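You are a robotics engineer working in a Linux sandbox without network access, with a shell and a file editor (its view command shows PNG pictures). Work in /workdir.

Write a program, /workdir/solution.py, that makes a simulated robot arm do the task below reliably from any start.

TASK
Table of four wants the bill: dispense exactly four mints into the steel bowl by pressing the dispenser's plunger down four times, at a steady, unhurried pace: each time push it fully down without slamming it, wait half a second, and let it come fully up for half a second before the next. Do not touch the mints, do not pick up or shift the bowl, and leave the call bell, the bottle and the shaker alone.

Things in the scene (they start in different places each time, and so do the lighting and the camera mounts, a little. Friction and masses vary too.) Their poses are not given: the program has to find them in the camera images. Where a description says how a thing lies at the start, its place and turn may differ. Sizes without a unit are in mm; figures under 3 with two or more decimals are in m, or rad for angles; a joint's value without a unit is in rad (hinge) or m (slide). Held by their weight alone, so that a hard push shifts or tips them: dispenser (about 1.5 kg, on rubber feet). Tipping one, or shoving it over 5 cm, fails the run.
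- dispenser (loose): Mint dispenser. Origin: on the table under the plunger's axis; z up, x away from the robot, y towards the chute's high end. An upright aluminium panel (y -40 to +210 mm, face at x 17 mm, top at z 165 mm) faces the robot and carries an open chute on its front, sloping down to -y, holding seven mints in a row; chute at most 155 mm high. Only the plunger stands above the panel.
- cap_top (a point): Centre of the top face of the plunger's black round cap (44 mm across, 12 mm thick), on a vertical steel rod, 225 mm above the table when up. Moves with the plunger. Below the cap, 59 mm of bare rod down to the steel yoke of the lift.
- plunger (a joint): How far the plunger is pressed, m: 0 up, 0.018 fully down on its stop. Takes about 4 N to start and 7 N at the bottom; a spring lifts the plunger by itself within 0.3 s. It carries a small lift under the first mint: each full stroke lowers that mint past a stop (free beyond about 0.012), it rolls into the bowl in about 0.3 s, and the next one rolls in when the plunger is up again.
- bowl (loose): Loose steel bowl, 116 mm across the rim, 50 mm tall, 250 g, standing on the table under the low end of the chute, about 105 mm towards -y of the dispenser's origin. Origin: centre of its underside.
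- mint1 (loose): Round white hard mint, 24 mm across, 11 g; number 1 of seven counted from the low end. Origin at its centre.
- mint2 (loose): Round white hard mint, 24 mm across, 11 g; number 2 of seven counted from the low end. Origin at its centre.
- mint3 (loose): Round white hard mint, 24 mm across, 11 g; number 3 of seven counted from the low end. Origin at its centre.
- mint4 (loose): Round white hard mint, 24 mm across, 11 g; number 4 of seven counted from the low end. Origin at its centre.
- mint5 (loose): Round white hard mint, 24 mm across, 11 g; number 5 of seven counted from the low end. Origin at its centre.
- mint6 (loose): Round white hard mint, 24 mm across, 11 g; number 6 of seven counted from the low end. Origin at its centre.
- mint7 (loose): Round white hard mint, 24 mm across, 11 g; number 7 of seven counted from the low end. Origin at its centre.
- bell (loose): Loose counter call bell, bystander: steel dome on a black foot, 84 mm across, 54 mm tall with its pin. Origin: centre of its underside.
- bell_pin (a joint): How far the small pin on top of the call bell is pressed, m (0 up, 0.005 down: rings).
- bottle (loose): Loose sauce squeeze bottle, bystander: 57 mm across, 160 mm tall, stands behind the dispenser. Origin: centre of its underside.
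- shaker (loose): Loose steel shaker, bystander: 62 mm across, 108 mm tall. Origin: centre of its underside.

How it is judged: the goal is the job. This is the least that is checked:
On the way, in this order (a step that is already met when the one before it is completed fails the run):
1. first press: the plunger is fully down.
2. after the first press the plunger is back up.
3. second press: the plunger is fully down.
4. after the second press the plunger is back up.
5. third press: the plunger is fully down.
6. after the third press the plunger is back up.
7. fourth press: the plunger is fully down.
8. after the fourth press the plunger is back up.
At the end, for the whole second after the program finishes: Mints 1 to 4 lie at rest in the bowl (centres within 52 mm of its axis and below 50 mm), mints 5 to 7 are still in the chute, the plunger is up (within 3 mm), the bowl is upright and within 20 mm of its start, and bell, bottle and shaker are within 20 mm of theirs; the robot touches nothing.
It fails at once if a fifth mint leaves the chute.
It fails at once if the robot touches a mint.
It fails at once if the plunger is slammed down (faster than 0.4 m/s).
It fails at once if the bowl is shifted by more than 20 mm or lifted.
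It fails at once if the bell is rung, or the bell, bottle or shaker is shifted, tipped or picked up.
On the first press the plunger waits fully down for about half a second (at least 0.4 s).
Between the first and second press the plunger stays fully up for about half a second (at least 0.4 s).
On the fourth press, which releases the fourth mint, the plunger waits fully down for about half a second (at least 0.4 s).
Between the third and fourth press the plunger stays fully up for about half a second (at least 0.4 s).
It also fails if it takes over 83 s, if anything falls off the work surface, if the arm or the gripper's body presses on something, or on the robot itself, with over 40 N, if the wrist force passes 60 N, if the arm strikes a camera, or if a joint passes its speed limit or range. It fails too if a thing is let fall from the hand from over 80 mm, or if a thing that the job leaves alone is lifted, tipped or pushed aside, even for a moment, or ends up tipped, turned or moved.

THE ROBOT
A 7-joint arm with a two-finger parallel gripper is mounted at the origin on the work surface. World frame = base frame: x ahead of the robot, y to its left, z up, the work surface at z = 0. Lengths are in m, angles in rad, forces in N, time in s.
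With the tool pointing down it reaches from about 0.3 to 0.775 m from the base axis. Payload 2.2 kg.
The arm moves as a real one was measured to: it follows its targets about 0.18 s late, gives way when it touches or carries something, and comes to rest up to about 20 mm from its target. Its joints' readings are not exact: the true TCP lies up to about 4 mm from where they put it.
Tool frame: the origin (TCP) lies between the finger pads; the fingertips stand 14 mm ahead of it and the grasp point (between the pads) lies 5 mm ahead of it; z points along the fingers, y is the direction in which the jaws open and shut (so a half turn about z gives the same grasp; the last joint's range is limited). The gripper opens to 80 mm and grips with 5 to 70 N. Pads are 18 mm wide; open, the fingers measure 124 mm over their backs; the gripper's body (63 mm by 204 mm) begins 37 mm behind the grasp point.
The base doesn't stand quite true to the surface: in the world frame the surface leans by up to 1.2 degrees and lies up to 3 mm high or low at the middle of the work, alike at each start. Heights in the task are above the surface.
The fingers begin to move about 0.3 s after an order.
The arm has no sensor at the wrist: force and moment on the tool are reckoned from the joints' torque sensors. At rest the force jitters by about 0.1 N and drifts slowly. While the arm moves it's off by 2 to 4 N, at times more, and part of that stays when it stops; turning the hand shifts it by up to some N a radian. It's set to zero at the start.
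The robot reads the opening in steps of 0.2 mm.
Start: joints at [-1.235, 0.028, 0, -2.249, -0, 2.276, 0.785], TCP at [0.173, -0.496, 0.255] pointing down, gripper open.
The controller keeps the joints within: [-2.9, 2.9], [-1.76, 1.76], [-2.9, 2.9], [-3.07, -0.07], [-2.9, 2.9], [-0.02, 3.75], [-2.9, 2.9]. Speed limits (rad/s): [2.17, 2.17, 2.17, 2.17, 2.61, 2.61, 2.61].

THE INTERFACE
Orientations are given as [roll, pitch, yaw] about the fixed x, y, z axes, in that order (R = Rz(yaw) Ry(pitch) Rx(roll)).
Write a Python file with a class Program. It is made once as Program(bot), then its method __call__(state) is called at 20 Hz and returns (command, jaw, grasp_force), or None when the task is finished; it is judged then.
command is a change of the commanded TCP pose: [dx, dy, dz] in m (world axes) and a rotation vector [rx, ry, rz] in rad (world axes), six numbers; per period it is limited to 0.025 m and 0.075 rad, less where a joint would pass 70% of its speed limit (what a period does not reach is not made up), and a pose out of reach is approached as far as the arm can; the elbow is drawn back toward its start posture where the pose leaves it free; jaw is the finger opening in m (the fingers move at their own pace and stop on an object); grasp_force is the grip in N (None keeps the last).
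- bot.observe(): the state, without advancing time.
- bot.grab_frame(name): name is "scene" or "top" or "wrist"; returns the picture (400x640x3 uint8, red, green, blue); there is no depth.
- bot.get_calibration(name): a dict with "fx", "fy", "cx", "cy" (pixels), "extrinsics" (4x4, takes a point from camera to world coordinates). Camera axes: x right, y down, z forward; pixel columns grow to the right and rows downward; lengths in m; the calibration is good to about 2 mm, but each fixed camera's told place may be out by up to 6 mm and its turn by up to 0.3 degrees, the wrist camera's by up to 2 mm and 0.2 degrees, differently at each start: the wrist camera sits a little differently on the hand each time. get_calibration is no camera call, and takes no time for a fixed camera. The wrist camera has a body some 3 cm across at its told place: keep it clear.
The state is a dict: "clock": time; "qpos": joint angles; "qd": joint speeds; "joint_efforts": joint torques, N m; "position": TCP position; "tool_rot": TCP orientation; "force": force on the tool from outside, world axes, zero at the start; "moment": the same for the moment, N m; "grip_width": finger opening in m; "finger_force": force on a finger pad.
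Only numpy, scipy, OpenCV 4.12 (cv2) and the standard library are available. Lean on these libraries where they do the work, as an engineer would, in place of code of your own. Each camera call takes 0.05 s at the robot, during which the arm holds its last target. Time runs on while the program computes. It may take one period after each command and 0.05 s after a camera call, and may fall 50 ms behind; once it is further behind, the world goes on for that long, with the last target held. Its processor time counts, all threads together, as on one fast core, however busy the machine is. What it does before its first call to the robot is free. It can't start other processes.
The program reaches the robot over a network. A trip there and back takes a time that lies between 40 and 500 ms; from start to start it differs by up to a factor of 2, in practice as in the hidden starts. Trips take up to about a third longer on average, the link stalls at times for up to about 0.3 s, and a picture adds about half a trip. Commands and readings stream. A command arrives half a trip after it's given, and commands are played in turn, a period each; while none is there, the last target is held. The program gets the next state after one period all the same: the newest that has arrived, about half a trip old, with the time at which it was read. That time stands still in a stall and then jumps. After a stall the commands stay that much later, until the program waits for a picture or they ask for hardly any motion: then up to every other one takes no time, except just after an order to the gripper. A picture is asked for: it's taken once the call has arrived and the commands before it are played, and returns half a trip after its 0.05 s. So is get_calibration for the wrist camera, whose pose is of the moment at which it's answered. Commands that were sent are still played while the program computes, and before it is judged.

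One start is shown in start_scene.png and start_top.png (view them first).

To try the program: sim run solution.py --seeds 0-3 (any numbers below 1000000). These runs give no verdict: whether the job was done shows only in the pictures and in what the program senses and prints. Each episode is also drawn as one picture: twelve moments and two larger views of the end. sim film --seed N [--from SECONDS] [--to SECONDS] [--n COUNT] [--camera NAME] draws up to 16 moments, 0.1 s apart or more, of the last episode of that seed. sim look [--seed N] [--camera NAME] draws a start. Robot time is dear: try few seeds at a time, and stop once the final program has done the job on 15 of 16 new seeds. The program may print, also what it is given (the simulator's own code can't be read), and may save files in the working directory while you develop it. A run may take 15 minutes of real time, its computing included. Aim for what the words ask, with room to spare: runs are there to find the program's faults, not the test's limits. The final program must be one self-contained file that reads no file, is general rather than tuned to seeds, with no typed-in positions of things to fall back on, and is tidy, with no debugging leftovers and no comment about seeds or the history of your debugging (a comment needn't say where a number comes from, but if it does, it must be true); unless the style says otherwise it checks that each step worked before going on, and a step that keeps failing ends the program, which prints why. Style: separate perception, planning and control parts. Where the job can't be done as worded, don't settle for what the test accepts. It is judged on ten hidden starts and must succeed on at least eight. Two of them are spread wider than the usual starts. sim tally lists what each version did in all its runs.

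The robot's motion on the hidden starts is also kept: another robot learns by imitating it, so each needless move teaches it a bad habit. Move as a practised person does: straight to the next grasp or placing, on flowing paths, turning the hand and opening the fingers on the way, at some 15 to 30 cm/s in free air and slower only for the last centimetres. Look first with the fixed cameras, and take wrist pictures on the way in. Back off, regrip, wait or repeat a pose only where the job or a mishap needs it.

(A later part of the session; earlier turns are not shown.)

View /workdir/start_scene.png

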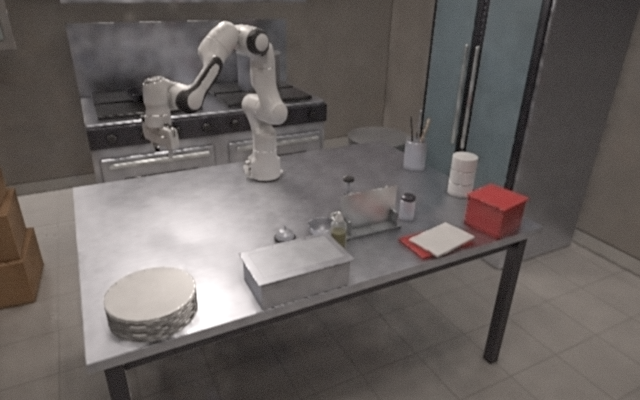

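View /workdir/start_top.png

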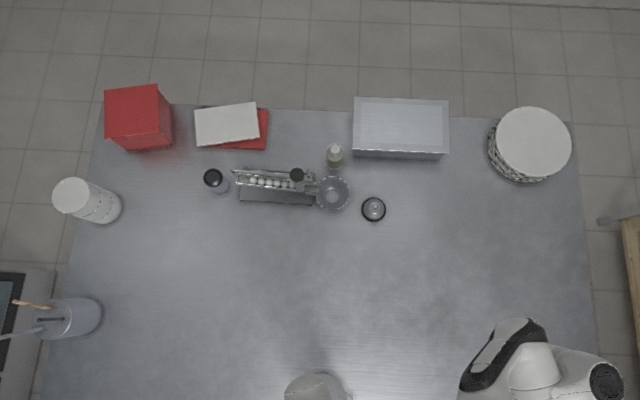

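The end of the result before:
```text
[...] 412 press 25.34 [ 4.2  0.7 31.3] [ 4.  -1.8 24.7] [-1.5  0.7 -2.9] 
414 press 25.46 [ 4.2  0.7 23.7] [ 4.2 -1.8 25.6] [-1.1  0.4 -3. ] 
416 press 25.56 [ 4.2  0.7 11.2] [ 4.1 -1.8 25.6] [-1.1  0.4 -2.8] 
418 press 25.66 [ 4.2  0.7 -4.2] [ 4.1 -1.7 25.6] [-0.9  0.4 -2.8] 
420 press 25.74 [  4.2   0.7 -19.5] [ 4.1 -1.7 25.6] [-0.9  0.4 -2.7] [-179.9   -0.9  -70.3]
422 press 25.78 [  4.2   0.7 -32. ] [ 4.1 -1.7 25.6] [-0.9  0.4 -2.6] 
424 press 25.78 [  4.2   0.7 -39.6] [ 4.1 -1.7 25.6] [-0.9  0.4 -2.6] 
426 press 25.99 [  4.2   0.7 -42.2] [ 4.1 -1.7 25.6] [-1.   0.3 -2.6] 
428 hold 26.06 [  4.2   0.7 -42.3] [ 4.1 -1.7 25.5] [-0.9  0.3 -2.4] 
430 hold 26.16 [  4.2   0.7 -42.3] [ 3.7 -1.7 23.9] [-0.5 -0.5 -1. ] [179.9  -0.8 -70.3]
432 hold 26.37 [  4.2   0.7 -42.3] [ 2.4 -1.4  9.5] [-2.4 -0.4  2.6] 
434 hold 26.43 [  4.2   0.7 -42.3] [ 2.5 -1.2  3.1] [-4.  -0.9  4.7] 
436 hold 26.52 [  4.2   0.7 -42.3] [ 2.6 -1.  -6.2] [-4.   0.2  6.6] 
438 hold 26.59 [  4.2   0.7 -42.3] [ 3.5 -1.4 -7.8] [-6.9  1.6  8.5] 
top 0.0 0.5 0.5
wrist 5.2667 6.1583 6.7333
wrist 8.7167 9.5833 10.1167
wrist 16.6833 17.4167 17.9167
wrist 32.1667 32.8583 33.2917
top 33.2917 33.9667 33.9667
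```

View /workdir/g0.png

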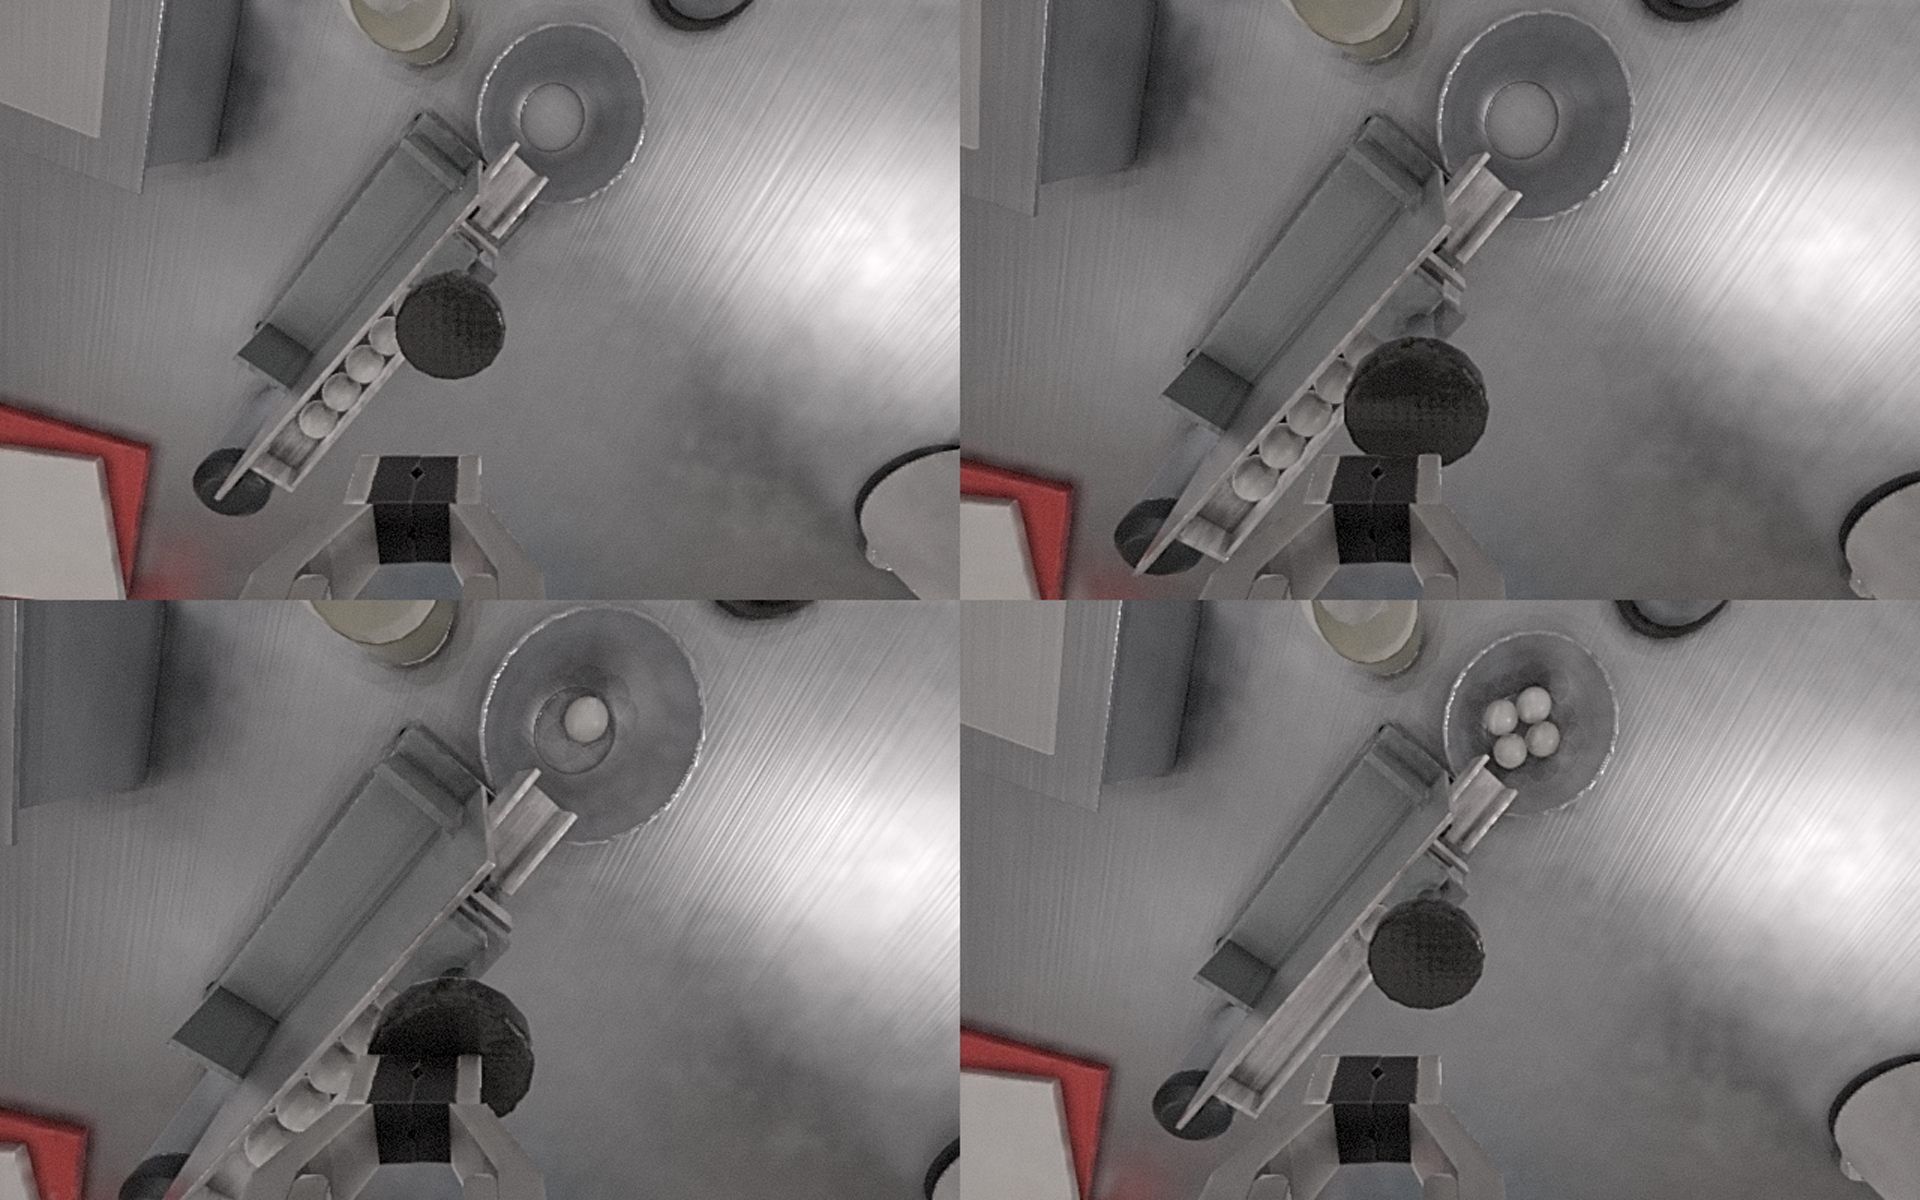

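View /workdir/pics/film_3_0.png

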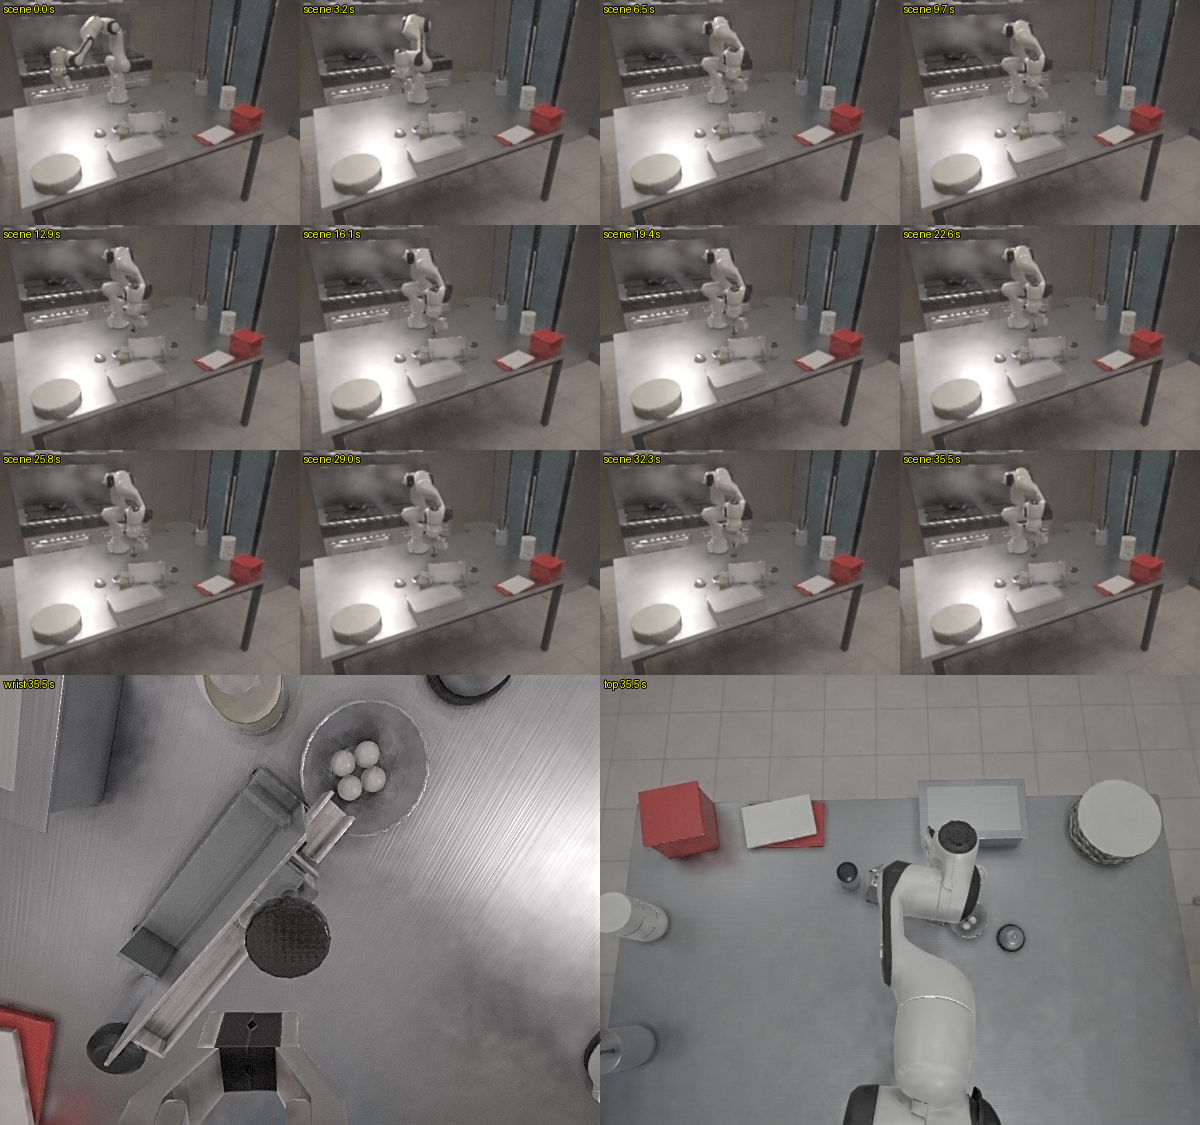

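```bash
cd /workdir; cat > dev/k.py <<'E'
import numpy as np,pickle,glob
np.set_printoptions(precision=3,suppress=True,linewidth=200)
log,pics,cap=pickle.load(open(sorted(glob.glob('data/ex_*'))[-1],'rb'))
def fk(q):
    a=[0,0,0,.0825,-.0825,0,.088];d=[.333,0,.316,0,.384,0,0];al=np.array([0,-1,1,1,-1,1,1])*np.pi/2
    T=np.eye(4);Z=[];P=[]
    for i in range(7):
        c,s,ca,sa=np.cos(q[i]),np.sin(q[i]),np.cos(al[i]),np.sin(al[i])
        T=T@np.array([[c,-s,0,a[i]],[s*ca,c*ca,-sa,-d[i]*sa],[s*sa,c*sa,ca,d[i]*ca],[0,0,0,1]]);Z.append(T[:3,2]);P.append(T[:3,3])
    p=T[:3,3]+T[:3,2]*.2104
    return p,np.array([np.r_[np.cross(z,p-o),z] for z,o in zip(Z,P)]).T
s=log[260][2];p,J=fk(s['qpos']);print(p,s['position'],s['qpos'])
for kx in (0,400,750):
    Kq=np.diag([40,30,50,25,35,25,10.])+J.T@np.diag([kx]*3+[15]*3)@J
    C=J@np.linalg.inv(Kq)@J.T;print(kx,np.linalg.inv(C[:3,:3]))
for i in (180,226,240,260,300):
    s=log[i][2];print(i,s['joint_efforts'],s['force'],s['moment'],s['qpos'])
print(np.linalg.pinv(J.T)@(log[260][2]['joint_efforts']-log[226][2]['joint_efforts']))
for i in range(436,len(log),2):
    tag,t,s=log[i];print(i,tag,'%.2f'%s['clock'],((t-cap)*1e3).round(1),((s['position']-cap)*1e3).round(1),s['force'].round(1))
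E
python3 dev/k.py
```

```text
[ 0.577 -0.105  0.212] [ 0.577 -0.105  0.217] [-0.2    0.25   0.023 -2.058 -0.022  2.312  1.846]
0 [[ 328.878  -45.551 -120.157]
 [ -45.551   85.663   22.118]
 [-120.157   22.118  142.948]]
400 [[ 728.878  -45.551 -120.157]
 [ -45.551  485.663   22.118]
 [-120.157   22.118  542.948]]
750 [[1078.878  -45.551 -120.157]
 [ -45.551  835.663   22.118]
 [-120.157   22.118  892.948]]
180 [ -0.602 -36.108  -0.915  21.871   1.242   3.11    0.348] [-1.329  0.818  0.551] [0.136 0.174 0.05 ] [-0.237  0.224  0.061 -2.029 -0.029  2.24   1.846]
226 [ -0.482 -33.204  -0.968  19.658   1.372   3.018   0.276] [-3.547  1.031  6.716] [0.258 0.573 0.045] [-0.209  0.25   0.032 -2.053 -0.026  2.3    1.846]
240 [ -0.263 -30.242  -0.799  17.796   1.399   3.189   0.242] [-7.899  1.369 15.239] [0.394 1.45  0.069] [-0.204  0.251  0.027 -2.054 -0.024  2.304  1.846]
260 [ -0.367 -26.771  -0.97   15.898   1.363   3.276   0.225] [-11.772   2.153  23.339] [0.595 2.22  0.111] [-0.2    0.25   0.023 -2.058 -0.022  2.312  1.846]
300 [ -0.462 -34.8    -1.049  20.947   1.397   2.636   0.2  ] [-7.829  1.652  8.938] [0.422 1.5   0.078] [-0.194  0.248  0.017 -2.058 -0.021  2.312  1.846]
[  2.108  -0.35  -13.06   -0.169  -0.955   0.052]
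436 hold 26.52 [  4.2   0.7 -42.3] [ 2.6 -1.  -6.2] [-4.   0.2  6.6]
438 hold 26.59 [  4.2   0.7 -42.3] [ 3.5 -1.4 -7.8] [-6.9  1.6  8.5]
440 lift 26.74 [  4.2   0.7 -42.2] [ 2.9 -1.1 -8.4] [-12.    0.9  21.5]
442 lift 26.84 [  4.2   0.7 -39.6] [ 2.9 -1.1 -8.4] [-12.    0.7  21.6]
444 lift 26.92 [  4.2   0.7 -32. ] [ 2.9 -1.1 -8.4] [-12.    0.6  21.5]
446 lift 26.92 [  4.2   0.7 -19.5] [ 2.9 -1.1 -8.4] [-12.    0.6  21.5]
448 lift 27.16 [ 4.2  0.7 -4.2] [ 2.9 -1.1 -8.4] [-12.    0.7  21.5]
450 lift 27.26 [ 4.2  0.7 11.2] [ 2.9 -1.1 -8.4] [-12.    0.7  21.5]
452 lift 27.32 [ 4.2  0.7 23.7] [ 2.9 -1.1 -8.4] [-12.    0.7  21.5]
454 lift 27.38 [ 4.2  0.7 31.3] [ 2.9 -1.1 -8.4] [-12.    0.7  21.5]
456 lift 27.54 [ 4.2  0.7 33.9] [ 2.9 -1.1 -8.3] [-11.5   0.7  19.4]
458 rest 27.67 [ 4.2  0.7 34. ] [ 3.  -1.1 -8.1] [-10.4   0.5  13.3]
460 rest 27.77 [ 4.2  0.7 34. ] [ 3.  -1.  -7.8] [-8.3  0.3  6.2]
462 rest 27.80 [ 4.2  0.7 34. ] [ 2.8 -1.  -7.7] [-6.7 -0.2  3.8]
464 rest 27.90 [ 4.2  0.7 34. ] [ 2.7 -0.9 -5.4] [-5.  -0.   1.4]
466 rest 28.05 [ 4.2  0.7 34. ] [ 2.4 -1.2  7.6] [-4.   0.1 -0.9]
468 rest 28.15 [ 4.2  0.7 34. ] [ 3.  -1.5 18. ] [-1.8  0.6 -2. ]
470 press 28.25 [ 4.2  0.7 33.8] [ 3.8 -1.7 24.8] [-1.9  0.3 -2.5]
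472 press 28.36 [ 4.2  0.7 28.7] [ 4.  -1.7 27.1] [-1.6  0.3 -2. ]
474 press 28.42 [ 4.2  0.7 15.2] [ 3.9 -1.7 27.1] [-1.6  0.4 -2.5]
476 press 28.42 [ 4.2  0.7 -4.2] [ 3.9 -1.7 27.1] [-1.6  0.4 -2.5]
478 press 28.42 [  4.2   0.7 -23.5] [ 3.9 -1.7 27.1] [-1.6  0.4 -2.5]
480 press 28.73 [  4.2   0.7 -37. ] [ 3.8 -1.7 27.1] [-1.2  0.4 -2.3]
482 press 28.82 [  4.2   0.7 -42.1] [ 3.8 -1.7 27.1] [-1.3  0.4 -2.3]
484 hold 28.96 [  4.2   0.7 -42.3] [ 3.8 -1.7 27.1] [-1.2  0.4 -2.3]
486 hold 29.06 [  4.2   0.7 -42.3] [ 3.8 -1.7 27.1] [-1.3  0.4 -2.3]
488 hold 29.16 [  4.2   0.7 -42.3] [ 3.8 -1.7 26.8] [-1.2  0.1 -1.4]
490 hold 29.25 [  4.2   0.7 -42.3] [ 3.  -1.5 23.2] [-0.8 -0.1  0.1]
492 hold 29.35 [  4.2   0.7 -42.3] [ 2.3 -1.3 12. ] [-1.1  0.5  2.1]
494 hold 29.39 [  4.2   0.7 -42.3] [ 2.5 -1.3  5.4] [-2.9  1.2  4.4]
496 lift 29.49 [  4.2   0.7 -42.1] [ 3.4 -1.1 -9. ] [-29.1   1.9  70.8]
498 lift 29.61 [  4.2   0.7 -37. ] [ 3.  -1.1 -8.3] [-9.1  2.  17.8]
500 lift 29.74 [  4.2   0.7 -23.5] [ 3.1 -1.2 -8.4] [-10.3   1.9  21.4]
502 lift 29.87 [ 4.2  0.7 -4.2] [ 3.3 -1.2 -8.4] [-10.2   1.8  21.3]
504 lift 29.97 [ 4.2  0.7 15.2] [ 3.3 -1.2 -8.4] [-10.3   1.8  21.1]
506 lift 30.07 [ 4.2  0.7 28.7] [ 3.3 -1.2 -8.4] [-10.3   1.8  21.1]
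508 lift 30.15 [ 4.2  0.7 33.8] [ 3.3 -1.2 -8.4] [-10.2   1.8  20.7]
510 rest 30.15 [ 4.2  0.7 34. ] [ 3.3 -1.2 -8.4] [-10.2   1.8  20.7]
512 rest 30.32 [ 4.2  0.7 34. ] [ 3.3 -1.2 -8. ] [-8.3  1.8 11.6]
514 rest 30.38 [ 4.2  0.7 34. ] [ 3.4 -1.2 -7.9] [-7.2  1.8  7.8]
516 rest 30.56 [ 4.2  0.7 34. ] [ 3.  -1.1 -3.5] [-3.1  0.1  1.8]
518 rest 30.65 [ 4.2  0.7 34. ] [ 2.9 -1.2  1.3] [-2.5  0.4  0.7]
520 rest 30.75 [ 4.2  0.7 34. ] [ 2.8 -1.4  8.2] [-3.   1.   0.1]
522 rest 30.84 [ 4.2  0.7 34.1] [ 3.2 -1.6 16.4] [-0.2  0.8 -0.3]
524 rest 30.94 [ 4.2  0.7 36. ] [ 4.  -1.7 23.6] [-1.7  0.1  0.2]
526 rest 31.06 [ 4.2  0.7 41.2] [ 4.2 -1.8 26.9] [-1.  -0.3 -0.7]
528 rest 31.15 [ 4.2  0.7 49.4] [ 4.1 -1.8 26.9] [-0.9 -0.3 -0.8]
530 rest 31.25 [ 4.2  0.7 58.6] [ 4.1 -1.8 26.9] [-0.6 -0.3 -1.1]
532 rest 31.36 [ 4.2  0.7 66.8] [ 4.  -1.8 26.9] [-0.6 -0.4 -1. ]
534 rest 31.47 [ 4.2  0.7 72. ] [ 4.  -1.8 26.9] [-0.7 -0.3 -1. ]
536 rest 31.57 [ 4.2  0.7 73.9] [ 4.  -1.8 26.9] [-0.6 -0.4 -1. ]
538 rest 31.67 [ 4.2  0.7 74. ] [ 4.  -1.8 27. ] [-0.6 -0.4 -1.2]
540 rest 31.76 [ 4.2  0.7 74. ] [ 4.2 -1.8 28.6] [-1.  -0.2 -1.7]
542 rest 31.82 [ 4.2  0.7 74. ] [ 4.4 -1.9 31.2] [-0.8 -0.3 -1.3]
544 rest 31.82 [ 4.2  0.7 74. ] [ 4.4 -1.9 31.2] [-0.8 -0.3 -1.3]
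546 rest 32.02 [ 4.2  0.7 74. ] [ 5.2 -2.1 48.7] [ 0.4  0.8 -1. ]
```

```bash
cd /workdir; cat > solution.py <<'E'
"""Dispense four mints by pressing the dispenser's plunger with the closed fingertips.

Perception  finds the plunger's cap (top camera, then wrist camera), counts the
            mints in the bowl and reads each stroke from the arm's own senses.
Planning    lays out smooth moves as rows of target steps, one row per period.
Control     streams these steps to the arm and checks each stage of the job.

Lengths are in m, times in s, forces in N.
"""
from dataclasses import dataclass

import cv2
import numpy as np
from scipy import ndimage, optimize
from scipy.spatial.transform import Rotation

# The job and its things.
PRESSES = 4
CAP_HEIGHT = 0.225
CAP_RADIUS = 0.022
CAP_THICKNESS = 0.012
STROKE = 0.018
MINT_RADIUS = 0.012
MINT_PITCH = 0.0238       # of the row in the chute, seen from above
MINT_ROW_HEIGHT = 0.11    # of the first mint's centre
MINT_ROW_SLOPE = 0.17
BOWL_OFFSET = 0.105       # from the plunger's axis towards the chute's low end

# The robot.
PERIOD = 0.05
FINGERTIP = 0.014         # ahead of the TCP
GRIP_FORCE = 10.0
UP = np.array([0.0, 0.0, 1.0])


class Failure(Exception):
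    """The job cannot go on; the message says why."""


# ---------------------------------------------------------------- perception

class View:
    """A picture and its camera. Brightness is logarithmic, so contrasts do not depend on the light."""

    def __init__(self, image, calibration, pose):
        self.brightness = np.log(cv2.cvtColor(image, cv2.COLOR_RGB2GRAY).astype(np.float32) + 10)
        self.focal = np.array([calibration["fx"], calibration["fy"]])
        self.centre = np.array([calibration["cx"], calibration["cy"]])
        self.axes, self.origin = pose[:3, :3], pose[:3, 3]

    def sample(self, points):
        """Brightness at which world points (..., 3) are seen."""
        local = (points - self.origin) @ self.axes
        pixels = local[..., :2] / local[..., 2:] * self.focal + self.centre
        return ndimage.map_coordinates(self.brightness, [pixels[..., 1], pixels[..., 0]],
                                       order=1, mode="nearest")

    def plan(self, centre, half_size, step):
        """Points of a level square about centre, and the picture resampled on them."""
        ticks = np.arange(-half_size, half_size, step)
        x, y = np.meshgrid(ticks, ticks, indexing="ij")
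        points = centre + np.stack([x, y, np.zeros_like(x)], axis=-1)
        return points, self.sample(points)

    def slide_to_height(self, points, height):
        """Where the lines of sight through points cross a level plane."""
        rays = points - self.origin
        return self.origin + rays * (height - self.origin[2]) / rays[..., 2:]


def tool_pose(state):
    pose = np.eye(4)
    pose[:3, :3] = Rotation.from_euler("xyz", state["tool_rot"]).as_matrix()
    pose[:3, 3] = state["position"]
    return pose


def strongest_peaks(score, spacing, count):
    """Indices of the highest local maxima, best first."""
    peaks = np.argwhere(score == ndimage.maximum_filter(score, spacing))
    return [tuple(p) for p in peaks[np.argsort(-score[tuple(peaks.T)])[:count]]]


def find_dark_discs(view, centre, half_size, count):
    """Evenly dark discs of the cap's size at the height of centre, as (point, contrast)."""
    step = 0.002
    points, plan = view.plan(centre, half_size, step)
    radius = np.hypot(*np.mgrid[-15:16, -15:16]) * step
    disc = radius < CAP_RADIUS - 0.003
    ring = (radius > CAP_RADIUS + 0.001) & (radius < CAP_RADIUS + 0.007)

    def mean(values, mask):
        return cv2.filter2D(values, -1, (mask / mask.sum()).astype(np.float32))

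    inside = mean(plan, disc)
    unevenness = np.sqrt(np.maximum(mean(plan * plan, disc) - inside ** 2, 0))
    score = mean(plan, ring) - inside - 2 * unevenness
    return [(points[p], score[p]) for p in strongest_peaks(score, 15, count)]


def match_mint_row(view, cap):
    """Best row of white balls leading away from a possible cap, as (contrast, dispenser yaw)."""
    slack = np.arange(-0.004, 0.0041, 0.002)
    yaw, across, along, mint = np.meshgrid(np.radians(np.arange(-90, 90, 1.5)), slack, slack,
                                           np.arange(2, 7), indexing="ij")
    cos, sin = np.cos(yaw), np.sin(yaw)

    def band(half_width, shift):
        y = along + mint * MINT_PITCH + shift
        z = MINT_ROW_HEIGHT + MINT_ROW_SLOPE * y
        return np.mean([view.sample(np.stack([cap[0] + cos * x - sin * y,
                                              cap[1] + sin * x + cos * y, z], axis=-1))
                        for x in (across - half_width, across, across + half_width)], axis=0)

    gaps = np.maximum(band(0.007, -MINT_PITCH / 2), band(0.007, MINT_PITCH / 2))
    score = np.sort(band(0.005, 0.0) - gaps, axis=-1)[..., :-1].mean(axis=-1)
    best = np.unravel_index(score.argmax(), score.shape)
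    return score[best], yaw[best][0]


def find_dispenser(view):
    """Cap top and dispenser yaw from the top camera, or None.

    The shaker's lid is a dark disc too; only the cap has the row of mints beside it.
    """
    reach_centre = np.array([0.5, 0.0, CAP_HEIGHT - CAP_THICKNESS / 4])
    found, best = None, 0.03
    for point, darkness in find_dark_discs(view, reach_centre, 0.46, count=8):
        row, yaw = match_mint_row(view, point)
        if row > 0.15 and darkness * row > best:
            found, best = (np.array([point[0], point[1], CAP_HEIGHT]), yaw), darkness * row
    return found


def measure_cap(view, guess):
    """Cap top fitted to its outline in a wrist picture, or None. Its size gives its height."""
    middle = guess - UP * CAP_THICKNESS / 2
    (centre, _), = find_dark_discs(view, middle, 0.05, count=1)

    angles = np.linspace(0, 2 * np.pi, 90, endpoint=False)
    spokes = np.stack([np.cos(angles), np.sin(angles), np.zeros_like(angles)], axis=-1)
    radii = np.arange(0.7 * CAP_RADIUS, 1.5 * CAP_RADIUS, 0.0002)
    profiles = np.exp(view.sample(centre + spokes[:, None] * radii[:, None]))
    rise = ndimage.gaussian_filter1d(profiles, 2.5, axis=1, order=1)
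    outline = centre + spokes * radii[rise.argmax(axis=1), None]

    def misfit(top):
        """By how much each line of sight misses grazing the cap's cylinder."""
        upper = (view.slide_to_height(outline, top[2]) - top)[:, :2]
        run = (view.slide_to_height(outline, top[2] - CAP_THICKNESS) - top)[:, :2] - upper
        share = np.clip(-(upper * run).sum(axis=1) / (run * run).sum(axis=1), 0, 1)
        return np.linalg.norm(upper + share[:, None] * run, axis=1) - CAP_RADIUS

    fit = optimize.least_squares(misfit, centre + UP * CAP_THICKNESS / 2, loss="cauchy", f_scale=0.0005)
    if np.mean(np.abs(fit.fun) < 0.001) < 0.6 or abs(fit.x[2] - CAP_HEIGHT) > 0.025:
        return None
    return fit.x


def count_mints_in_bowl(view, cap, yaw):
    return 4


@dataclass
class Stroke:
    """What the arm felt during a press; heights are those of the fingertips."""
    top: float
    bottom: float
    force: float
    dwell: float

    @property
    def reached_stop(self):
        return self.force > 8.0 and self.dwell > 0.15


def read_stroke(states):
    """Sum up the states read from the start of a press on."""
    clock = np.array([s["clock"] for s in states])
    height = np.array([s["position"][2] for s in states]) - FINGERTIP
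    force = np.array([s["force"][2] for s in states])
    crest = int(np.argmax(height - np.minimum.accumulate(height[::-1])[::-1]))
    clock, height, force = clock[crest:], height[crest:], force[crest:]
    down = height < height.min() + 0.001
    return Stroke(top=height[0], bottom=float(np.median(height[down])),
                  force=float(np.percentile(force[down], 75)), dwell=float(np.ptp(clock[down])))


# ------------------------------------------------------------------ planning

LOOK_HEIGHT = 0.06        # fingertips over the cap: the wrist camera sees all of cap and bowl
TRAVEL_SPEED = 0.28
NEAR_SPEED = 0.15
PRESS_SPEED = 0.05
LIFT_SPEED = 0.11
# The arm is springy and has friction, so the target has to pass each end of the stroke.
OVERTRAVEL = 0.022        # below the stop
CLEARANCE = 0.018         # above the raised cap
BOTTOM_PAUSE = 0.05
TOP_PAUSE = 0.0


def glide(shift, speed, ramp):
    """Straight move at a steady speed, eased in and out over ramp seconds."""
    cruise = np.ones(max(1, round(np.linalg.norm(shift) / speed / PERIOD)))
    profile = np.convolve(cruise, np.hanning(round(ramp / PERIOD) + 2)[1:-1])
    return np.outer(profile / profile.sum(), shift)


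def pause(duration):
    return np.zeros((round(duration / PERIOD), 3))


def blend(first, second, overlap):
    """Two moves in a row, the second starting overlap seconds before the first ends."""
    shared = min(round(overlap / PERIOD), len(first), len(second))
    steps = np.vstack([first, second[shared:]])
    steps[len(first) - shared:len(first)] += second[:shared]
    return steps


def plan_to_look_pose(target, cap, speed, ramp):
    goal = cap + UP * (FINGERTIP + LOOK_HEIGHT)
    return np.vstack([glide(goal - target, speed, ramp), pause(0.2)])


def plan_press(target, cap):
    """Down onto the plunger's stop, quickly for the part of the way well above the cap."""
    ready = cap + UP * (FINGERTIP + CLEARANCE)
    bottom = cap + UP * (FINGERTIP - STROKE - OVERTRAVEL)
    if target[2] - ready[2] < 0.02:
        steps = glide(bottom - target, PRESS_SPEED, 0.2)
    else:
        steps = blend(glide(ready - target, NEAR_SPEED, 0.3), glide(bottom - ready, PRESS_SPEED, 0.2), 0.25)
    return np.vstack([steps, pause(BOTTOM_PAUSE)])


def plan_release(target, cap, last):
    """Up off the cap; after the last press straight on to the look pose."""
    if last:
        return plan_to_look_pose(target, cap, LIFT_SPEED, 0.2)
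    ready = cap + UP * (FINGERTIP + CLEARANCE)
    return np.vstack([glide(ready - target, LIFT_SPEED, 0.2), pause(TOP_PAUSE)])


# ------------------------------------------------------------------- control

class Program:
    def __init__(self, bot):
        self.bot = bot
        self.wrist = bot.get_calibration("wrist")
        start = bot.observe()
        self.wrist_mount = np.linalg.inv(tool_pose(start)) @ self.wrist["extrinsics"]
        self.target = np.array(start["position"])
        self.states = []
        self.steps = self.job()

    def __call__(self, state):
        self.states.append(state)
        try:
            step = next(self.steps)
        except StopIteration:
            return None
        except Failure as failure:
            print("Stopped:", failure)
            return None
        self.target += step
        return np.concatenate([step, np.zeros(3)]), 0.0, GRIP_FORCE

    def top_view(self):
        calibration = self.bot.get_calibration("top")
        return View(self.bot.grab_frame("top"), calibration, np.asarray(calibration["extrinsics"]))

    def wrist_view(self):
        image = self.bot.grab_frame("wrist")
        return View(image, self.wrist, tool_pose(self.bot.observe()) @ self.wrist_mount)

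    def job(self):
        cap, yaw = find_dispenser(self.top_view())
        print(cap, yaw)
        yield from plan_to_look_pose(self.target, cap, TRAVEL_SPEED, 0.8)
        cap = measure_cap(self.wrist_view(), cap)
        print(cap)
        for n in range(PRESSES):
            first = len(self.states)
            yield from plan_press(self.target, cap)
            yield from plan_release(self.target, cap, n == PRESSES - 1)
            stroke = read_stroke(self.states[first:])
            print(stroke)
            if stroke.reached_stop:
                cap[2] = stroke.bottom + STROKE
        view = self.wrist_view()
        print(measure_cap(view, cap))
E
cat > dev/t2.py <<'E'
import sys;sys.path.insert(0,'.')
from solution import *
import pickle,glob,time
np.set_printoptions(precision=4,suppress=True)
log,pics,cap=pickle.load(open(sorted(glob.glob('data/ex_*'))[-1],'rb'))
for i in (1,2,4):
    p=pics[i];t=time.time();print(measure_cap(View(p[1],p[2],p[2]['extrinsics']),cap),time.time()-t)
c=pics[0][2]
t=time.time();r=[find_dispenser(View(cv2.imread(f'looks/top_{s}.png')[...,::-1].copy(),c,c['extrinsics'])) for s in range(72)]
print(sum(a is None for a in r),r[:3],(time.time()-t)/72)
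E
python3 dev/t2.py
cat > dev/tail.py <<'E'

# ---- recording wrapper (development only)
import pickle as _pk, time as _tm
_Inner = Program
class _Bot:
    def __init__(s,b): s.b=b; s.pics=[]
    def observe(s): return s.b.observe()
    def get_calibration(s,n): return s.b.get_calibration(n)
    def grab_frame(s,n):
        t=s.b.observe()['clock']; im=s.b.grab_frame(n); s.pics.append((n,im,s.b.observe(),t)); return im
class Program:
    def __init__(s,bot):
        s.b=_Bot(bot); s.p=_Inner(s.b); s.log=[]
    def __call__(s,st):
        r=s.p(st); s.log.append((s.p.target.copy(),st))
        if r is None:
            f='data/run_%.0f.pkl'%(_tm.time()*1000%1e9); print(f)
            _pk.dump(dict(log=s.log,pics=s.b.pics,wrist=s.p.wrist,mount=s.p.wrist_mount,top=s.b.get_calibration('top')),open(f,'wb'))
        return r
E
cat > dev/an.py <<'E'
import pickle,glob,sys,numpy as np
np.set_printoptions(precision=2,suppress=True,linewidth=200)
for f in sys.argv[1:]:
    if f=='-v': continue
    d=pickle.load(open(f,'rb'));L=d['log']
    t=np.array([s['clock'] for _,s in L]);P=np.array([s['position'] for _,s in L])*1e3;F=np.array([s['force'] for _,s in L]);T=np.array([a for a,_ in L])*1e3
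    i0=np.argmax(P[:,2]>P[:,2].max()-8);m=np.r_[True,np.diff(t)>0];m[:i0]=0
    tt=np.arange(t[m][0],t[-1],.005);z=np.interp(tt,t[m],P[m,2]);stop=np.percentile(z,10)
    def runs(b):
        e=np.flatnonzero(np.diff(np.r_[0,b,0]));return e.reshape(-1,2)
    dn=runs(z<stop+1);up=runs(z>stop+18.3)[1:-1]
    print(f,'stop %.1f'%(stop-14),'down',np.diff(dn).ravel()*.005,'up',np.diff(up).ravel()*.005,'clear',np.array([z[a:b].max()-stop-18 for a,b in up]),
      '\n   F',np.array([np.percentile(np.interp(tt[a:b],t[m],F[m,2]),75) for a,b in dn]),'Fmax %.0f'%F[:,2].max(),'xy-target',(P[m][P[m,2]<stop+1,:2]-T[-1,:2]).mean(0),'vmax %.0f'%(-np.diff(z)/.005)[z[1:]<stop+18].max(),'pics',[round(p[2]['clock']-p[3],2) for p in d['pics']],'end %.1f'%t[-1])
    if '-v' in sys.argv:
        for i in range(i0,len(L)): print(i,'%.2f %.1f %.1f'%(t[i],T[i,2]-stop,P[i,2]-stop),P[i,:2]-T[-1,:2],F[i])
E
cat > dev/go.sh <<'E'
cd /workdir; cat solution.py dev/tail.py > dev/rec.py; sim run dev/rec.py --seeds $1 | tee dev/last.txt; python3 dev/an.py $(grep -o 'data/run.*pkl' dev/last.txt) $2
E
```

```text
[ 0.5678 -0.1066  0.2132] 0.011041879653930664
[ 0.567  -0.1039  0.2148] 0.007540702819824219
[ 0.5675 -0.1053  0.2136] 0.00620579719543457
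0 [(array([ 0.574, -0.104,  0.225]), np.float64(-0.3665191429188092)), (array([0.568, 0.186, 0.225]), np.float64(0.3141592653589793)), (array([ 0.512, -0.014,  0.225]), np.float64(-0.23561944901923448))] 0.12448139985402425
```

```bash
cd /workdir; cat > dev/t3.py <<'E'
import sys;sys.path.insert(0,'.')
from solution import *
import pickle,glob,time
np.set_printoptions(precision=2,suppress=True,linewidth=200)
log,pics,cap=pickle.load(open(sorted(glob.glob('data/ex_*'))[-1],'rb'))
O=[];ims=[]
for i in (1,2,4):
    p=pics[i];view=View(p[1],p[2],p[2]['extrinsics'])
    (centre, _), = find_dark_discs(view, cap-UP*.006, 0.05, count=1)
    angles = np.linspace(0, 2 * np.pi, 90, endpoint=False)
    spokes = np.stack([np.cos(angles), np.sin(angles), np.zeros_like(angles)], axis=-1)
    radii = np.arange(0.7 * CAP_RADIUS, 1.5 * CAP_RADIUS, 0.0002)
    profiles = np.exp(view.sample(centre + spokes[:, None] * radii[:, None]))
    rise = ndimage.gaussian_filter1d(profiles, 2.5, axis=1, order=1)
    o=centre + spokes * radii[rise.argmax(axis=1), None];O.append((view,o))
    l=(o-view.origin)@view.axes;px=l[:,:2]/l[:,2:]*view.focal+view.centre;c=px.mean(0).astype(int)
    im=cv2.resize((255*(p[1][c[1]-60:c[1]+60,c[0]-60:c[0]+60,::-1]/255)**.6).astype('u1'),None,fx=5,fy=5,interpolation=cv2.INTER_CUBIC)
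    for q in px: cv2.circle(im,tuple(((q-c+60+.5)*5).astype(int)),1,(0,0,255),-1)
    ims.append(im)
cv2.imwrite('g0.png',np.hstack(ims))
def mis(x):
    r=[];top=x[:3]
    for view,outline in O:
        upper = (view.slide_to_height(outline, top[2]) - top)[:, :2]
        run = (view.slide_to_height(outline, top[2] - x[4]) - top)[:, :2] - upper
        share = np.clip(-(upper * run).sum(axis=1) / (run * run).sum(axis=1), 0, 1)
        r.append(np.linalg.norm(upper + share[:, None] * run, axis=1) - x[3])
    return np.concatenate(r)
f=optimize.least_squares(mis,np.r_[cap,.022,.012],loss='cauchy',f_scale=.0005);print(f.x*1e3,f.fun[:90]*1e3)
E
python3 dev/t3.py
```

View /workdir/g0.png

```text
[ 569.04 -111.92  224.86   20.58    7.59] [ 4.14  4.85 -0.22 -0.46 -0.32 -0.56 -0.41 -0.26 -0.48 -0.51 -0.73 -0.36 -0.38 -0.39 -0.58 -0.39 -0.38 -0.18 -0.16 -0.33 -0.5  -0.47 -0.24 -0.19 -0.34 -0.29 -0.43 -0.38 -0.13 -0.06 -0.38 -0.32 -0.25
  0.01  0.08 -0.04 -0.16 -0.09  0.18  0.44  0.32  0.19  0.07  0.13  0.2   0.64  0.7   0.75  0.61  0.66  0.89  1.12  1.11 -1.2  -1.61 -1.61  0.58  0.38  0.39 -0.    0.01  0.84  1.08  1.12  1.18  7.3
  7.38  8.09  6.38  0.25  2.41  2.36  1.52  1.1   0.7   0.52  0.56  5.66  4.31  3.58 -0.56 -1.25  2.1  -0.18 -0.03 -0.27 -0.3  -0.33 -0.23 -0.23]
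```

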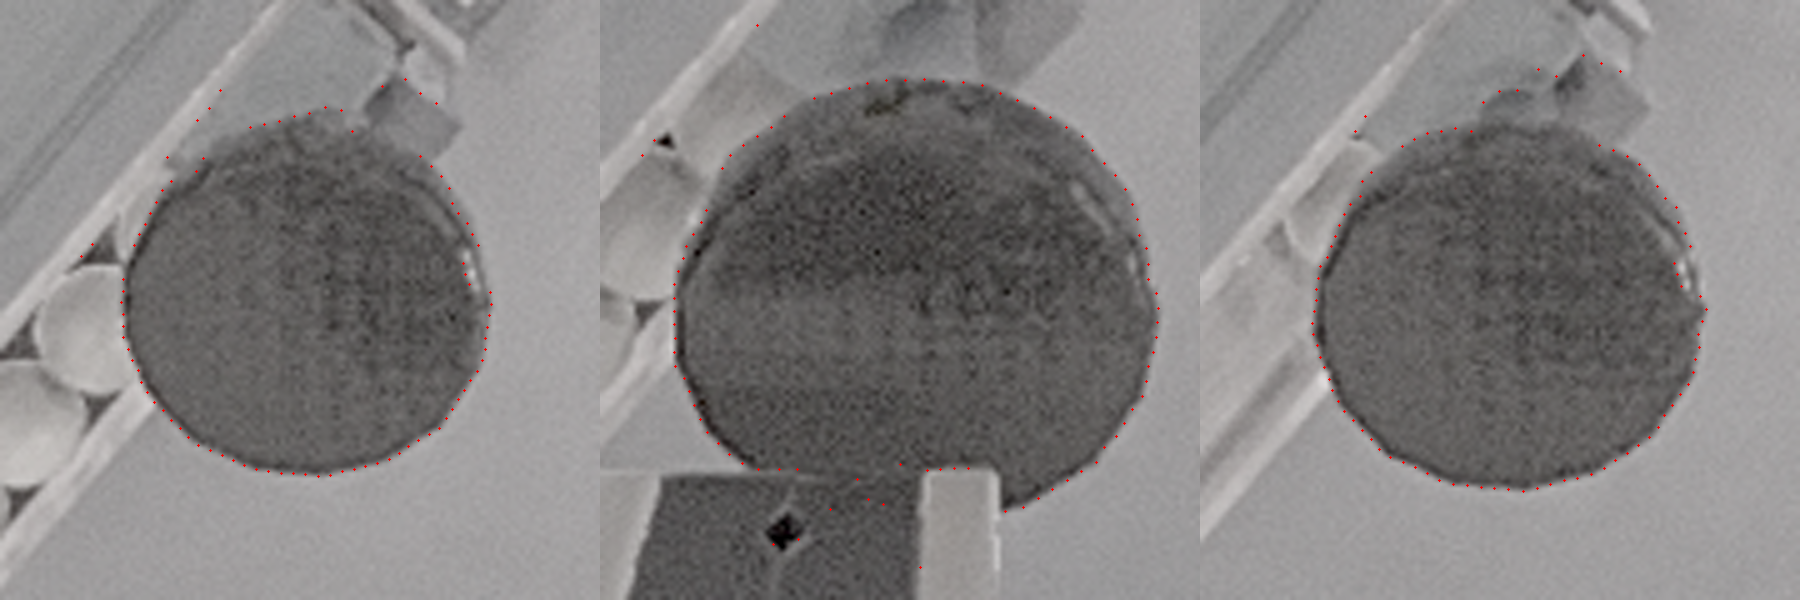

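```bash
cd /workdir; python3 - <<'E'
s=open('solution.py').read()
s=s.replace("CAP_THICKNESS = 0.012\n","CAP_THICKNESS = 0.012\nCAP_OUTLINE_RADIUS = 0.0212   # its rim is rounded off\n")
s=s.replace("* run, axis=1) - CAP_RADIUS","* run, axis=1) - CAP_OUTLINE_RADIUS")
open('solution.py','w').write(s)
E
python3 dev/t2.py | head -3; bash dev/go.sh 1-3
```

```text
[ 0.5683 -0.1094  0.2192] 0.010759353637695312
[ 0.5678 -0.1067  0.219 ] 0.007081747055053711
[ 0.5682 -0.1082  0.2191] 0.0063517093658447266
seed 1: stopped at 5.28 s: the program stopped with an error, or used up its computing time (5.28 s, 0.13 s of it while the program computed)
  peaks (forces smoothed over 0.04 s; joint_speed as a share of its limit): {'wrist_N': 1.06, 'joint_speed': 0.31}
  printed:
    Traceback (most recent call last):
      File "/workdir/dev/rec.py", line 309, in __call__
        r=s.p(st); s.log.append((s.p.target.copy(),st))
      File "/workdir/dev/rec.py", line 262, in __call__
        step = next(self.steps)
      File "/workdir/dev/rec.py", line 287, in job
        yield from plan_press(self.target, cap)
                   ~~~~~~~~~~^^^^^^^^^^^^^^^^^^
      File "/workdir/dev/rec.py", line 230, in plan_press
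        ready = cap + UP * (FINGERTIP + CLEARANCE)
                ~~~~^~~~~~~~~~~~~~~~~~~~~~~~~~~~~~
    TypeError: unsupported operand type(s) for +: 'NoneType' and 'float'
    [0.568 0.206 0.225] 0.3141592653589793
    None
seed 2: ran (16.53 s, 0.13 s of it while the program computed)
  peaks (forces smoothed over 0.04 s; joint_speed as a share of its limit): {'wrist_N': 20.75, 'joint_speed': 0.23}
  printed:
    [ 0.514 -0.008  0.225] -0.2879793265790644
    [ 0.50604582 -0.01171464  0.21886237]
    Stroke(top=np.float64(0.2808143359972187), bottom=0.20276622847070477, force=20.18802528208122, dwell=0.35000000000000053)
    Stroke(top=np.float64(0.22923153248581105), bottom=0.2028189341780227, force=16.93257954186371, dwell=0.3083000000000009)
    Stroke(top=np.float64(0.23110281605589464), bottom=0.20280611408207005, force=18.16516718881797, dwell=0.2582999999999984)
    Stroke(top=np.float64(0.23130722499542755), bottom=0.20281718228850926, force=18.065853246770345, dwell=0.5999999999999996)
    [ 0.50644014 -0.01070505  0.2244046 ]
    data/run_217490388.pkl
seed 3: ran (15.34 s, 0.14 s of it while the program computed)
  peaks (forces smoothed over 0.04 s; joint_speed as a share of its limit): {'wrist_N': 18.23, 'joint_speed': 0.22}
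  printed:
    [ 0.564 -0.09   0.225] 0.026179938779914945
    [ 0.56294333 -0.09408585  0.22010321]
    Stroke(top=np.float64(0.2805803251922029), bottom=0.2027688065753289, force=15.8278886615251, dwell=0.5583)
    Stroke(top=np.float64(0.23056757819297594), bottom=0.20282719461571677, force=13.95850852982418, dwell=0.5167000000000002)
    Stroke(top=np.float64(0.23133167864049356), bottom=0.20281305364551822, force=14.678205441989972, dwell=0.5)
    Stroke(top=np.float64(0.2315072848732015), bottom=0.20288295854140148, force=12.3111918858876, dwell=0.5999999999999996)
    [ 0.56290723 -0.0916793   0.22149403]
    data/run_217488722.pkl
seed 1 drawn, picture: /workdir/pics/film_6_1.png
seed 2 drawn, picture: /workdir/pics/film_6_2.png
seed 3 drawn, picture: /workdir/pics/film_6_3.png
3 run
data/run_217490388.pkl stop 202.8 down [0.7  0.65 0.65 0.64] up [0.57 0.62] clear [ 8.4  10.27] 
   F [19.77 16.27 17.79 18.06] Fmax 27 xy-target [-1.37 -1.01] vmax 43 pics [0.8, 0.83, 0.83] end 14.2
data/run_217488722.pkl stop 202.8 down [0.66 0.64 0.65 0.62] up [0.61 0.62 0.62] clear [ 9.76 10.52 10.69] 
   F [15.8  13.83 14.69 12.53] Fmax 20 xy-target [-1.2  -1.24] vmax 45 pics [0.52, 0.58, 0.53] end 13.3
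```

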